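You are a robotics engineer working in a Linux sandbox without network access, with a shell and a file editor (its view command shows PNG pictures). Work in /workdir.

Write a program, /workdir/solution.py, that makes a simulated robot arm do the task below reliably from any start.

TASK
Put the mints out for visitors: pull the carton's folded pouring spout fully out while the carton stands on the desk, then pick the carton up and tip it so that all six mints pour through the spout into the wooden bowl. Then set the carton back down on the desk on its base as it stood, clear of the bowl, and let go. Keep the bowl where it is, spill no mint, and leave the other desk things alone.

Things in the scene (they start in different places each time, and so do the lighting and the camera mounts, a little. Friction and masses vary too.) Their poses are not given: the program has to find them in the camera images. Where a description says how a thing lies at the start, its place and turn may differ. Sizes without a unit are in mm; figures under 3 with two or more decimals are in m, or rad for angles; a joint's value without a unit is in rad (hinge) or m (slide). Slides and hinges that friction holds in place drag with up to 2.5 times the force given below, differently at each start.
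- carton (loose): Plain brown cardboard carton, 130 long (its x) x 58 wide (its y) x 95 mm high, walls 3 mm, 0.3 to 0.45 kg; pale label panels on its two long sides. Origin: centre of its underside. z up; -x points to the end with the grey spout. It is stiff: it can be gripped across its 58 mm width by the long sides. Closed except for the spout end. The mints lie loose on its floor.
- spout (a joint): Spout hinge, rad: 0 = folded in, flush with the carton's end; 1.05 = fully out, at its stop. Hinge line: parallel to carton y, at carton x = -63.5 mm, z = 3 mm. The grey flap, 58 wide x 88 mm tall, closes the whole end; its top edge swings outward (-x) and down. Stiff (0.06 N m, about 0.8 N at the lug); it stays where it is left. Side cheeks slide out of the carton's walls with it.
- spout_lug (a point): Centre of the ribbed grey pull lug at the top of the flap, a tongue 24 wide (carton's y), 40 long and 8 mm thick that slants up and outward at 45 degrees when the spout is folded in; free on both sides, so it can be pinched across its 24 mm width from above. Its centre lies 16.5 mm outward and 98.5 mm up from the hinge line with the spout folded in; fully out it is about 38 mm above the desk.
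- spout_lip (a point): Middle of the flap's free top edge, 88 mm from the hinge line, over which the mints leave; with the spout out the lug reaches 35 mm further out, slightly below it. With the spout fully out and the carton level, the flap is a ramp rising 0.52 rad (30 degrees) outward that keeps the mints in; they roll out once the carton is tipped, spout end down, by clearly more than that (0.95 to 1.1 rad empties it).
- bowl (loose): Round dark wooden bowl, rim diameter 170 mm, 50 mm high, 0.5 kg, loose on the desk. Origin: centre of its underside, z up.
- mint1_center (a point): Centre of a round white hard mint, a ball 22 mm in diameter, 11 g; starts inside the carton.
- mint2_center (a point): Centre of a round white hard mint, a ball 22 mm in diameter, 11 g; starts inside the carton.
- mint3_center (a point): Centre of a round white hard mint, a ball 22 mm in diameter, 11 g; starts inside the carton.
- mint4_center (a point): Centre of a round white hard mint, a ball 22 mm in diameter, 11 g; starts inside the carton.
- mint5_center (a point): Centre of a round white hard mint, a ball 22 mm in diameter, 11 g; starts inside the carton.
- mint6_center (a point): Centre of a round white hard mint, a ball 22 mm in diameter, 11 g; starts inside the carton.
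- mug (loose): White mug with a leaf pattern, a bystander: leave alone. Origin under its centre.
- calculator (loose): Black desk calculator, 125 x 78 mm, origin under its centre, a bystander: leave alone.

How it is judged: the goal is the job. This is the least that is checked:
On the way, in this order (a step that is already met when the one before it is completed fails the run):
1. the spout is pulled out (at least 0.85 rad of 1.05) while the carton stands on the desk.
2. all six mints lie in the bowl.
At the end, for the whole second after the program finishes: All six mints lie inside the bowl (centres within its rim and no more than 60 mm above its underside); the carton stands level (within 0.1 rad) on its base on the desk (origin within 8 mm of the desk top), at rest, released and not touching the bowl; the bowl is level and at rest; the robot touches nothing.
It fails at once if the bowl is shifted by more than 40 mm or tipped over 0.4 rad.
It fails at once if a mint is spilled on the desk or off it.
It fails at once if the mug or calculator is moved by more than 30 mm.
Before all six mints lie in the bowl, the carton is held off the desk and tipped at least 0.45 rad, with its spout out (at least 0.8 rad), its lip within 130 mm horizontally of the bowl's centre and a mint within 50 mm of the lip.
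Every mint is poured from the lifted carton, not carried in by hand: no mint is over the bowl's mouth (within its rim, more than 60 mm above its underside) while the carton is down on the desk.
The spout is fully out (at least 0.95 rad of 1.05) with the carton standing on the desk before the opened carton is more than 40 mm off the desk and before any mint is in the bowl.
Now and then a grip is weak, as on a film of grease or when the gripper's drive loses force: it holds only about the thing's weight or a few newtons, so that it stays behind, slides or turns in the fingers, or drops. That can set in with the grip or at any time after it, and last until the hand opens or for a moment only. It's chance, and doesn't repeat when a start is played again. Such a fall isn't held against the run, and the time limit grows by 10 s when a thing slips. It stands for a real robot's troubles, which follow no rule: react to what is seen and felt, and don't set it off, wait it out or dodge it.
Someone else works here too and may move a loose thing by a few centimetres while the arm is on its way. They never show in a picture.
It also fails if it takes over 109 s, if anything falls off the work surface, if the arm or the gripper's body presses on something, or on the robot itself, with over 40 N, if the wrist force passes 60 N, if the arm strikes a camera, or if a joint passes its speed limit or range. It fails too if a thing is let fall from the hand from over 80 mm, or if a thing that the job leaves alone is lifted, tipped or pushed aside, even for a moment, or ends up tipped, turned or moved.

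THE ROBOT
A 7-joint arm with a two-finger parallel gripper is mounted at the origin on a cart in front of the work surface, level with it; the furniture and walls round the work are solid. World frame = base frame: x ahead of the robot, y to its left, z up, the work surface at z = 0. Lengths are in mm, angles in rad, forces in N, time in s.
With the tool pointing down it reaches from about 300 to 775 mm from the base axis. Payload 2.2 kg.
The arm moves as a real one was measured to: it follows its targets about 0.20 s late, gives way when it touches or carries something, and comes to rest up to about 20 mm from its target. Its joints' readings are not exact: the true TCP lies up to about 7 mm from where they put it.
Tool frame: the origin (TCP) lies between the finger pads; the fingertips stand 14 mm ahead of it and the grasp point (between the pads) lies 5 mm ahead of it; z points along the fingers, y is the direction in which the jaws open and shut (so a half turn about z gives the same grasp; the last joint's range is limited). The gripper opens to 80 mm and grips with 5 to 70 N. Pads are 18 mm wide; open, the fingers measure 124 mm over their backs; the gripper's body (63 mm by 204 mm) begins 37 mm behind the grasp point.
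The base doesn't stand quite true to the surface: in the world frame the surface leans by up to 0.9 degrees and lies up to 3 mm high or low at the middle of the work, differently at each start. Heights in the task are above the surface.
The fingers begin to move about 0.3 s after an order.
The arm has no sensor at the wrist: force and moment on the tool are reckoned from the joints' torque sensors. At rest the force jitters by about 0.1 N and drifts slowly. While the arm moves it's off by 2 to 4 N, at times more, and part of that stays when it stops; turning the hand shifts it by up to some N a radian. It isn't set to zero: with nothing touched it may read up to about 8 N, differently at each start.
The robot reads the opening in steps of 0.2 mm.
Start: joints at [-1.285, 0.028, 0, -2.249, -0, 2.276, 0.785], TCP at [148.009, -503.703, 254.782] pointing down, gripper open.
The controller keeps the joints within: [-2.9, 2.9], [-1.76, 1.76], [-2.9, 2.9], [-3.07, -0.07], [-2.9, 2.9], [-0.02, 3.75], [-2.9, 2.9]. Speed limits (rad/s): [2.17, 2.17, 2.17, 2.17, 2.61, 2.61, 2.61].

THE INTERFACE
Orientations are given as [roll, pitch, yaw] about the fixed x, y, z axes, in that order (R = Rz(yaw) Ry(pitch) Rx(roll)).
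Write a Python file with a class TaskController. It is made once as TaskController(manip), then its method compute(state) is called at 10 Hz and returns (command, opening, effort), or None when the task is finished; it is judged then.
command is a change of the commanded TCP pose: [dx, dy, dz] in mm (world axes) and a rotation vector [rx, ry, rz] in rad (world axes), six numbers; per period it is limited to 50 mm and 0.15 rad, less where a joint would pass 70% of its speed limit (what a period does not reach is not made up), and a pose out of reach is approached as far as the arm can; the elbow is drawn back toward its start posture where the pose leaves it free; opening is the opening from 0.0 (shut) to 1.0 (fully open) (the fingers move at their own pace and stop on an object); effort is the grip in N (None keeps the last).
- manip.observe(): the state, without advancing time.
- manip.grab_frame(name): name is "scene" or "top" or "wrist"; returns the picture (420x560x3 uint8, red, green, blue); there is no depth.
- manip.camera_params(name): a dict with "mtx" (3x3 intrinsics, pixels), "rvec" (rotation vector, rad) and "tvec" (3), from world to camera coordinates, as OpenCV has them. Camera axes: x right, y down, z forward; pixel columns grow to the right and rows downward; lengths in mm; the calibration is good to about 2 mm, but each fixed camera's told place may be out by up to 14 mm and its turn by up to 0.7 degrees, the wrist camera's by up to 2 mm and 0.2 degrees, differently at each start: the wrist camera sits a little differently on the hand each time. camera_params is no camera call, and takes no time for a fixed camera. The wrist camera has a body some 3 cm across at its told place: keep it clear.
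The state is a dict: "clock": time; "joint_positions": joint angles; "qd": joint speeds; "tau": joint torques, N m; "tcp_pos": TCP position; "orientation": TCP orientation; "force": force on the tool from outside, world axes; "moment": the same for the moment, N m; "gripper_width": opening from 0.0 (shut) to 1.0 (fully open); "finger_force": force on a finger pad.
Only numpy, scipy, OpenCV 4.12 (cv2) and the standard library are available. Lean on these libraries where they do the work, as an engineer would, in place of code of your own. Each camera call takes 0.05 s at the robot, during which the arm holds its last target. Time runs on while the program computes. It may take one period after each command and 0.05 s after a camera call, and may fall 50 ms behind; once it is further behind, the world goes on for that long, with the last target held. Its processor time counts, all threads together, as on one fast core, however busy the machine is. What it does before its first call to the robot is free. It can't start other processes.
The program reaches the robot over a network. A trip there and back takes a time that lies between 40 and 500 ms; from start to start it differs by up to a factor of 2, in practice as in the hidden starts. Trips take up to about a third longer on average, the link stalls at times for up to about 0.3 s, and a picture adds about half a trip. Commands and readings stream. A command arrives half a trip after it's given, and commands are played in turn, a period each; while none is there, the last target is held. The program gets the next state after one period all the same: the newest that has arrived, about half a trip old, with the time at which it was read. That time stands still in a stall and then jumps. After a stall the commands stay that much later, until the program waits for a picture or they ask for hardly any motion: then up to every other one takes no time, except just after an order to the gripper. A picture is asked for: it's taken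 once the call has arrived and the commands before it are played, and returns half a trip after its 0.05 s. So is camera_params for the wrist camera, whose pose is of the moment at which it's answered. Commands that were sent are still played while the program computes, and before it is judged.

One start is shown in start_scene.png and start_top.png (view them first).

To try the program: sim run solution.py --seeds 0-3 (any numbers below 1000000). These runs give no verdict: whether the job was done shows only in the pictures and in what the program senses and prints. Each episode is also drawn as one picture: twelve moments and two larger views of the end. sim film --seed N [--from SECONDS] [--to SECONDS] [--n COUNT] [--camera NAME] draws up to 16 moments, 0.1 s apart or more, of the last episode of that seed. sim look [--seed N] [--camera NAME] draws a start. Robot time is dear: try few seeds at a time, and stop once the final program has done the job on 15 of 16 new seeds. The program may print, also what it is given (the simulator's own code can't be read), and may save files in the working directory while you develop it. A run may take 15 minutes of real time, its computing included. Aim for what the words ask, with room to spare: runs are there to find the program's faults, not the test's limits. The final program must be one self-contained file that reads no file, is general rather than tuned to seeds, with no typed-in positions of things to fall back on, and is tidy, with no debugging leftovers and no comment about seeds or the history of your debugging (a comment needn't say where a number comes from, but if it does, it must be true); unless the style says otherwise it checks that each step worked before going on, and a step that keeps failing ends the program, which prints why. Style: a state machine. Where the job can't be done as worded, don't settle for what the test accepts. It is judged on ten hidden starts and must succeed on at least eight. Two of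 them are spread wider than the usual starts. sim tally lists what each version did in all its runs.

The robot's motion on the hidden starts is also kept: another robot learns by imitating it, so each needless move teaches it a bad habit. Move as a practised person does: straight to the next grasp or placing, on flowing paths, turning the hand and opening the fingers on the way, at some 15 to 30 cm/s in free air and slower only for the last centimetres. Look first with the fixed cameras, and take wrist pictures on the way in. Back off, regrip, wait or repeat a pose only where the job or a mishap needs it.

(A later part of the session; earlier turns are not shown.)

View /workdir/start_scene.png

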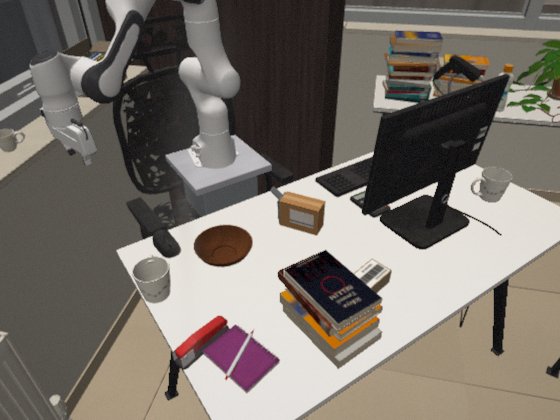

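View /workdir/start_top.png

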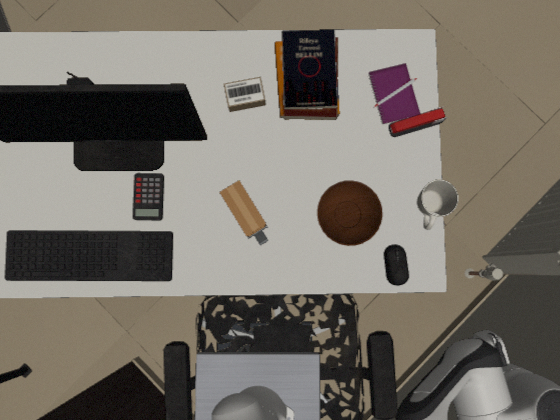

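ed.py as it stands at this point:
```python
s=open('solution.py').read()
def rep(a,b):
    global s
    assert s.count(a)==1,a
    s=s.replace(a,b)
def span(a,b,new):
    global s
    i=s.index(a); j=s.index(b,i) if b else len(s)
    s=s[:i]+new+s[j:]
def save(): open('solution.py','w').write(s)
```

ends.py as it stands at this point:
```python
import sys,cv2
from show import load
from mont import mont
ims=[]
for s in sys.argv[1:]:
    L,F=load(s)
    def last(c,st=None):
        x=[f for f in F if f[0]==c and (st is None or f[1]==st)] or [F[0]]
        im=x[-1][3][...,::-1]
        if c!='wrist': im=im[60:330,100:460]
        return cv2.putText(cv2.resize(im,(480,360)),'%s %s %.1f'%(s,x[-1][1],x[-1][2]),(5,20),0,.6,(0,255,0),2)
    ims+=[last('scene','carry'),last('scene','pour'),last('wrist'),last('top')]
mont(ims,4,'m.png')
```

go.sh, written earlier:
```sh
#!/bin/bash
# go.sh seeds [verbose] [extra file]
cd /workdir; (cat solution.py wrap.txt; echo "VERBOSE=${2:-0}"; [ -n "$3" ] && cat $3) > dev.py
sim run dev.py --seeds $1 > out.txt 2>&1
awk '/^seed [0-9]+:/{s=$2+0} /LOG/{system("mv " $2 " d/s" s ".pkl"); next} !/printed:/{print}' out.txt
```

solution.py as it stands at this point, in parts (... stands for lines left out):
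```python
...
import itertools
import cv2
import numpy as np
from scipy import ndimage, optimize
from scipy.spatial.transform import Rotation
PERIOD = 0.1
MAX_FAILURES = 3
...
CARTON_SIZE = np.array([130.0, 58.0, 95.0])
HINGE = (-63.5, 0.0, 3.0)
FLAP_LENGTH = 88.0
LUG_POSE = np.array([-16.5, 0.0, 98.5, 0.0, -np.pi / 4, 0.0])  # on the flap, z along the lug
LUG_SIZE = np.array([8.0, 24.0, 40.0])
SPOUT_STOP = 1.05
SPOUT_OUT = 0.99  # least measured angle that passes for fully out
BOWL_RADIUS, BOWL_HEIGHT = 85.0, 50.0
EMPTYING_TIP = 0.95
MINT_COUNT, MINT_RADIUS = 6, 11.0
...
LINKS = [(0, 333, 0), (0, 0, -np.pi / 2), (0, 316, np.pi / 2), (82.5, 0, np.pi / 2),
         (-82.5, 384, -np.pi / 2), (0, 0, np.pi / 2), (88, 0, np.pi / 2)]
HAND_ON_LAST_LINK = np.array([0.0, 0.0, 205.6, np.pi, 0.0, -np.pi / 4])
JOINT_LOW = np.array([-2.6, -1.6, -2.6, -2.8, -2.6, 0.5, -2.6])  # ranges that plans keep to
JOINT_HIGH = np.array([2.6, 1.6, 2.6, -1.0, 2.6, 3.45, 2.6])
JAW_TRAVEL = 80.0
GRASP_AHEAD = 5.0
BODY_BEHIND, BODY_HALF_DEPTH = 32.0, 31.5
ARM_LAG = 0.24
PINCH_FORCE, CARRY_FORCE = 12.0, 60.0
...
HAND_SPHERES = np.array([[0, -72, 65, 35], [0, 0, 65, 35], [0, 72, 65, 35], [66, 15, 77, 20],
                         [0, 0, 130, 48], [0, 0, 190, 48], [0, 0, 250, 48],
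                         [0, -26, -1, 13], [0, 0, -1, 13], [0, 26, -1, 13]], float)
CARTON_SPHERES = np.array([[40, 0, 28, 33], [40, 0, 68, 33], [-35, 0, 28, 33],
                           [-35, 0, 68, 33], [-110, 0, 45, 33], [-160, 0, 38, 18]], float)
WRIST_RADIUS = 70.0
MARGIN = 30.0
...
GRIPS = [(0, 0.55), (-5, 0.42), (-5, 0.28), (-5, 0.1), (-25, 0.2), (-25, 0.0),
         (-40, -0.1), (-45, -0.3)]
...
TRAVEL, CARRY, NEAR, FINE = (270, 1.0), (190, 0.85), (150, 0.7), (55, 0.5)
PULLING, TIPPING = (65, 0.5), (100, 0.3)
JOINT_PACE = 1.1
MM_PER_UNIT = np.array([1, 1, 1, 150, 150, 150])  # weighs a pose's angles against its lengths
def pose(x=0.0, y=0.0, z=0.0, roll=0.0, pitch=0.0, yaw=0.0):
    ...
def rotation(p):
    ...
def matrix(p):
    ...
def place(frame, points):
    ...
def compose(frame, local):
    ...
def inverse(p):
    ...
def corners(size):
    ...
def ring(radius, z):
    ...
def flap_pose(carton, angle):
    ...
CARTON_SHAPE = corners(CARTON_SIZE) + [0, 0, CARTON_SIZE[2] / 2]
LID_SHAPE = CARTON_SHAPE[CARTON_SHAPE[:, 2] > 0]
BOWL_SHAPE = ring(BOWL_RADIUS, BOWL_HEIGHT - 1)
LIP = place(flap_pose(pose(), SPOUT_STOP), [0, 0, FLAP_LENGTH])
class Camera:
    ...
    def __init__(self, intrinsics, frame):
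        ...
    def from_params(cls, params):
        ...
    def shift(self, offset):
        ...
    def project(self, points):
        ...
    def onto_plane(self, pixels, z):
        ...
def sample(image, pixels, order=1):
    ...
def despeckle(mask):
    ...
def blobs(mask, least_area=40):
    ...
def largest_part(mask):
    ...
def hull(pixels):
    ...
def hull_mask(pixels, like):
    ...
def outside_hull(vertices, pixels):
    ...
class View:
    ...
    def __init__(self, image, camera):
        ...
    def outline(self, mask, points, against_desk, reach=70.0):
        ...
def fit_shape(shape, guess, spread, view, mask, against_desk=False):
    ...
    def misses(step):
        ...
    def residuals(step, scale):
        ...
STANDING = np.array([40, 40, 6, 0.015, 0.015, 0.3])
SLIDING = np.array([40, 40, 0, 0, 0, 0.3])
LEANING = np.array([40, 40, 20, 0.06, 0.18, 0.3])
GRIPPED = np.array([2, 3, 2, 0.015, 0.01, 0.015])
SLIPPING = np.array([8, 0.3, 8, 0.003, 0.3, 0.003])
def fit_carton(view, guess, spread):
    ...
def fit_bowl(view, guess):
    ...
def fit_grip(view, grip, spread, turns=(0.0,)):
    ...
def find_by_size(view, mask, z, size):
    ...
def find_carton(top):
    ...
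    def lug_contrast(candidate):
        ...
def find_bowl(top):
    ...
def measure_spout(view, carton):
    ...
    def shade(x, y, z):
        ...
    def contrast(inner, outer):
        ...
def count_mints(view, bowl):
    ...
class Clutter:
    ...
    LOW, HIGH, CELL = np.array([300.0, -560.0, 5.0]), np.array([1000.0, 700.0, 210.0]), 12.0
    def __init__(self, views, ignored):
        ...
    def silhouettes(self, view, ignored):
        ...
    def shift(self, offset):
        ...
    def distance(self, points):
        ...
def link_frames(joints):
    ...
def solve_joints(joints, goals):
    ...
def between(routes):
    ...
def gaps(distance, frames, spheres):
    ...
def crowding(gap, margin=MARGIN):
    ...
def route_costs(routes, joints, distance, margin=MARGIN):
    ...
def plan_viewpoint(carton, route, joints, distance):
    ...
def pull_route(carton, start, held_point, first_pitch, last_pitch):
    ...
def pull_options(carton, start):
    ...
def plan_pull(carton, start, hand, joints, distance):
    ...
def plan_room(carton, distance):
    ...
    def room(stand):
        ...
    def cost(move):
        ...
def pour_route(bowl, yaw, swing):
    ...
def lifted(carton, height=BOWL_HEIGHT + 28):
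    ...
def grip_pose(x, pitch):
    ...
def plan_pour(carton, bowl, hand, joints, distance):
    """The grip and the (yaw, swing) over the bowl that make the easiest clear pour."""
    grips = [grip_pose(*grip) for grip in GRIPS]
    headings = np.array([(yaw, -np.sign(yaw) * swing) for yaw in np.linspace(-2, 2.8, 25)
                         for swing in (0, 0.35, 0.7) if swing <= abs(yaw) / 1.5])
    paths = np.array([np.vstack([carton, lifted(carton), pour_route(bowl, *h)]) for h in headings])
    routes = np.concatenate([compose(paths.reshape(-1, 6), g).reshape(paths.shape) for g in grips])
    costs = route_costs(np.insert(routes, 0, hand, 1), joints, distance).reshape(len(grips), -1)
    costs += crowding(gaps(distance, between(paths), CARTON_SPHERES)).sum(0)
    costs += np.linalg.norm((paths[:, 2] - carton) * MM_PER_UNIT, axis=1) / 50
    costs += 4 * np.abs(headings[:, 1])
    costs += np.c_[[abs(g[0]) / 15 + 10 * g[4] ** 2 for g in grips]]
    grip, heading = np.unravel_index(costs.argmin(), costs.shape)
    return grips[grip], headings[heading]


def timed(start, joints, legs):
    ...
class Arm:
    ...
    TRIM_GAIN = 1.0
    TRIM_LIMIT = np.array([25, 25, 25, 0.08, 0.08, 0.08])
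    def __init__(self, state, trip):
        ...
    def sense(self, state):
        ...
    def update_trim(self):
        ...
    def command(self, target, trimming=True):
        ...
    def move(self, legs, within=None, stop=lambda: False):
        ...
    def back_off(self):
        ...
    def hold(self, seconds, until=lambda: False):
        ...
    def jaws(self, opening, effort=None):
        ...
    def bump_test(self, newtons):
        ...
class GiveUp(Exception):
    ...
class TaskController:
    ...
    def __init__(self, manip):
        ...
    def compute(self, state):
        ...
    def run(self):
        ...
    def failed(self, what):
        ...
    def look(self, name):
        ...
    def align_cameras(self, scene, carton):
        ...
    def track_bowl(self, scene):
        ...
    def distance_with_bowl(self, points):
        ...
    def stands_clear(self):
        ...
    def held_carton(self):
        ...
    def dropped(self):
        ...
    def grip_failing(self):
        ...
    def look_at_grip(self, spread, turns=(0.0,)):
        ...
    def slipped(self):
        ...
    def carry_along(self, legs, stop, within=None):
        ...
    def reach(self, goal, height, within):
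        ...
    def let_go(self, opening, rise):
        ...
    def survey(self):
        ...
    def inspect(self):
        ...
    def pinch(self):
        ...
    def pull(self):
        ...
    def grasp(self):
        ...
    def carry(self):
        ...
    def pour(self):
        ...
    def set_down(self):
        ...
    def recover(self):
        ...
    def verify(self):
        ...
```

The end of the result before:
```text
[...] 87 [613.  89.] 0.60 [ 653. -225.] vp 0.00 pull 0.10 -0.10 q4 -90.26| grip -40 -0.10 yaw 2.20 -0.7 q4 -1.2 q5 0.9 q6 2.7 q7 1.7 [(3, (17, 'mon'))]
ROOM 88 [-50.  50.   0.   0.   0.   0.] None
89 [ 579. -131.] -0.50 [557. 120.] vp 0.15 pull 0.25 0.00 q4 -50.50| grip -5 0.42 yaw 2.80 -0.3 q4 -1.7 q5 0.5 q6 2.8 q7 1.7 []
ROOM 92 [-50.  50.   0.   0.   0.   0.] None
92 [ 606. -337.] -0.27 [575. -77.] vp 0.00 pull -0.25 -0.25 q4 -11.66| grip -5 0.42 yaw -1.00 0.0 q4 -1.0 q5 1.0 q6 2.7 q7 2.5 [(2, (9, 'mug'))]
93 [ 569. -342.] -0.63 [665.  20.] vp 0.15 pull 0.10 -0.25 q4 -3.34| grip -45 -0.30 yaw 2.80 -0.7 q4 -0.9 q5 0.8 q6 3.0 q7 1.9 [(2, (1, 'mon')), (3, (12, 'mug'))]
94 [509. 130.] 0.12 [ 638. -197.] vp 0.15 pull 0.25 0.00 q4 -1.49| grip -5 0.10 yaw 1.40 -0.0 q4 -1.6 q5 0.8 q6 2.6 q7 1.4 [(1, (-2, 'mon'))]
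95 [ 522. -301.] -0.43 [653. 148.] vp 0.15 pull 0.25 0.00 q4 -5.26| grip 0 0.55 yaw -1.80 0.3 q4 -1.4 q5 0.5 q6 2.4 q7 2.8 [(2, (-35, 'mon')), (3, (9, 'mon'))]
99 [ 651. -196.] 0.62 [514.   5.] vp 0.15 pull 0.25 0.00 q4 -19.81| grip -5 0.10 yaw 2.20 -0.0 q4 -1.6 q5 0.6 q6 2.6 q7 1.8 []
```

```bash
cd /workdir; sed -i 's/go(q,\[v\]+r)/go(q,[v]+list(r))/' t4.py; python3 - <<'E'
from ed import *
rep("    paths = np.array([np.vstack([carton, lifted(carton), pour_route(bowl, *h)]) for h in headings])\n","    pick_up = [lifted(carton, 45), carton, lifted(carton)]\n    paths = np.array([np.vstack([pick_up, pour_route(bowl, *h)]) for h in headings])\n")
rep("paths[:, 2] - carton","paths[:, len(pick_up)] - carton")
save()
E
./go.sh 28,35,14,63,82 0; python3 ends.py 28 35 14 63 82
```

View /workdir/m.png

```text
seed 28: stopped at 7.31 s: the arm or the gripper's body pressed on something with over 40 N (gripper body/arm wrist3 on monitor_c_c0) (7.31 s, 0.29 s of it while the program computed)
  peaks (forces smoothed over 0.04 s; joint_speed as a share of its limit): {'wrist_N': 41.06, 'joint_speed': 0.61}
    5.7 s: there is no room to pull the spout.
      5.7 inspect  w 79.9 carton [705.41  46.59   7.82  -0.    -0.03  -0.57] spout 0.145
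seed 35: ran (40.59 s, 0.43 s of it while the program computed)
  peaks (forces smoothed over 0.04 s; joint_speed as a share of its limit): {'wrist_N': 10.88, 'joint_speed': 0.44}
    4.0 s: there is no room to pull the spout.
      4.0 inspect  w 79.9 carton [ 518.17 -270.65   -1.55   -0.01   -0.      0.44] spout 0.125
      7.1 grasp    w 57.0 grip [-5.39  1.26 84.05 -0.    0.43 -0.  ] heading [-0.8  0. ] bowl [516.78  34.71  -1.55]
     10.0 set_down w 72.0 
     12.1 inspect  w 79.9 carton [ 520.28 -270.23   -1.96   -0.01   -0.     -0.05] spout 0.155
     15.4 pinch    w 22.9 pitch 0.10 -0.10000000000000009
     18.4 pull     w 36.9 
     20.8 inspect  w 44.0 carton [ 521.86 -271.99   -1.9    -0.     -0.     -0.03] spout 1.025
     23.8 grasp    w 57.0 grip [ 5.97  0.55 85.26 -0.01  0.55  0.  ] heading [-1.  0.] bowl [516.78  34.71  -1.55]
     26.8 carry    w 57.0 
     31.1 pour     w 57.0 
     36.6 set_down w 72.7 
     38.7 inspect  w 79.9 carton [ 524.81 -269.52   -2.22   -0.     -0.     -0.03] spout 1.030
    Done: all the mints are in the bowl and the carton is back.
     39.2 verify   w 79.9 
seed 14: ran (34.83 s, 0.31 s of it while the program computed)
  peaks (forces smoothed over 0.04 s; joint_speed as a share of its limit): {'wrist_N': 12.1, 'joint_speed': 0.45}
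      3.8 inspect  w 79.9 carton [ 519.15 -229.53    2.     -0.02   -0.01    0.01] spout 0.050
      6.3 pinch    w 23.7 pitch 0.25 0.0
      9.4 pull     w 31.4 
     11.6 inspect  w 44.0 carton [ 518.58 -230.32    0.76   -0.02   -0.01    0.03] spout 1.025
     14.7 grasp    w 57.0 grip [-4.48  0.68 79.08  0.    0.3  -0.  ] heading [ 2.8 -0. ] bowl [589.47  74.36   2.  ]
     19.8 carry    w 57.0 
     24.0 pour     w 57.0 
     31.1 set_down w 73.4 
     33.0 inspect  w 79.9 carton [ 519.39 -230.87    1.     -0.02   -0.01    0.02] spout 1.030
    Done: all the mints are in the bowl and the carton is back.
     33.4 verify   w 79.9 
seed 63: ran (35.67 s, 0.28 s of it while the program computed)
  peaks (forces smoothed over 0.04 s; joint_speed as a share of its limit): {'wrist_N': 10.88, 'joint_speed': 0.51}
      5.1 inspect  w 79.9 carton [644.78  92.83   4.94  -0.01  -0.03   0.08] spout 0.045
      7.6 pinch    w 23.7 pitch 0.10 -0.24999999999999978
     10.8 pull     w 33.8 
     13.0 inspect  w 44.0 carton [642.57  93.05   2.98  -0.    -0.01   0.1 ] spout 0.995
     16.2 grasp    w 57.0 grip [-44.97  -0.91  79.2   -0.    -0.29  -0.  ] heading [ 1.2 -0.7] bowl [ 627.06 -280.17    4.94]
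     20.1 carry    w 57.0 
     25.5 pour     w 57.0 
     31.6 set_down w 67.9 
     33.7 inspect  w 79.9 carton [642.04  88.92   2.76  -0.    -0.01   0.1 ] spout 1.005
    Done: all the mints are in the bowl and the carton is back.
     34.2 verify   w 79.9 
seed 82: ran (43.13 s, 0.63 s of it while the program computed)
  peaks (forces smoothed over 0.04 s; joint_speed as a share of its limit): {'wrist_N': 12.48, 'joint_speed': 0.48}
    4.6 s: there is no room to pull the spout.
      4.6 inspect  w 79.9 carton [ 615.91 -316.26    0.83   -0.01    0.      0.34] spout 0.095
      8.0 grasp    w 57.0 grip [-1.57 -0.05 80.76 -0.    0.44 -0.  ] heading [-0.8  0. ] bowl [550.56  23.93   0.83]
     11.0 set_down w 73.4 
     13.5 inspect  w 79.9 carton [ 643.73 -267.77    0.48   -0.01   -0.     -0.16] spout 0.095
     16.9 pinch    w 23.7 pitch 0.25 0.0
     20.3 pull     w 34.8 
     22.9 inspect  w 44.0 carton [ 646.14 -267.75    1.56   -0.01   -0.     -0.12] spout 1.040
     26.5 grasp    w 57.0 grip [ 7.3  -0.41 73.23  0.    0.43  0.  ] heading [-1.  0.] bowl [550.56  23.93   0.83]
     29.7 carry    w 57.0 
     34.0 pour     w 57.0 
     38.6 set_down w 74.4 
     41.1 inspect  w 79.9 carton [ 651.17 -266.93   -0.68   -0.01   -0.     -0.13] spout 1.045
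    Done: all the mints are in the bowl and the carton is back.
     41.7 verify   w 79.9 
seed 14 drawn, picture: /workdir/pics/film_26_14.png
seed 28 drawn, picture: /workdir/pics/film_26_28.png
seed 35 drawn, picture: /workdir/pics/film_26_35.png
seed 63 drawn, picture: /workdir/pics/film_26_63.png
seed 82 drawn, picture: /workdir/pics/film_26_82.png
5 run
```

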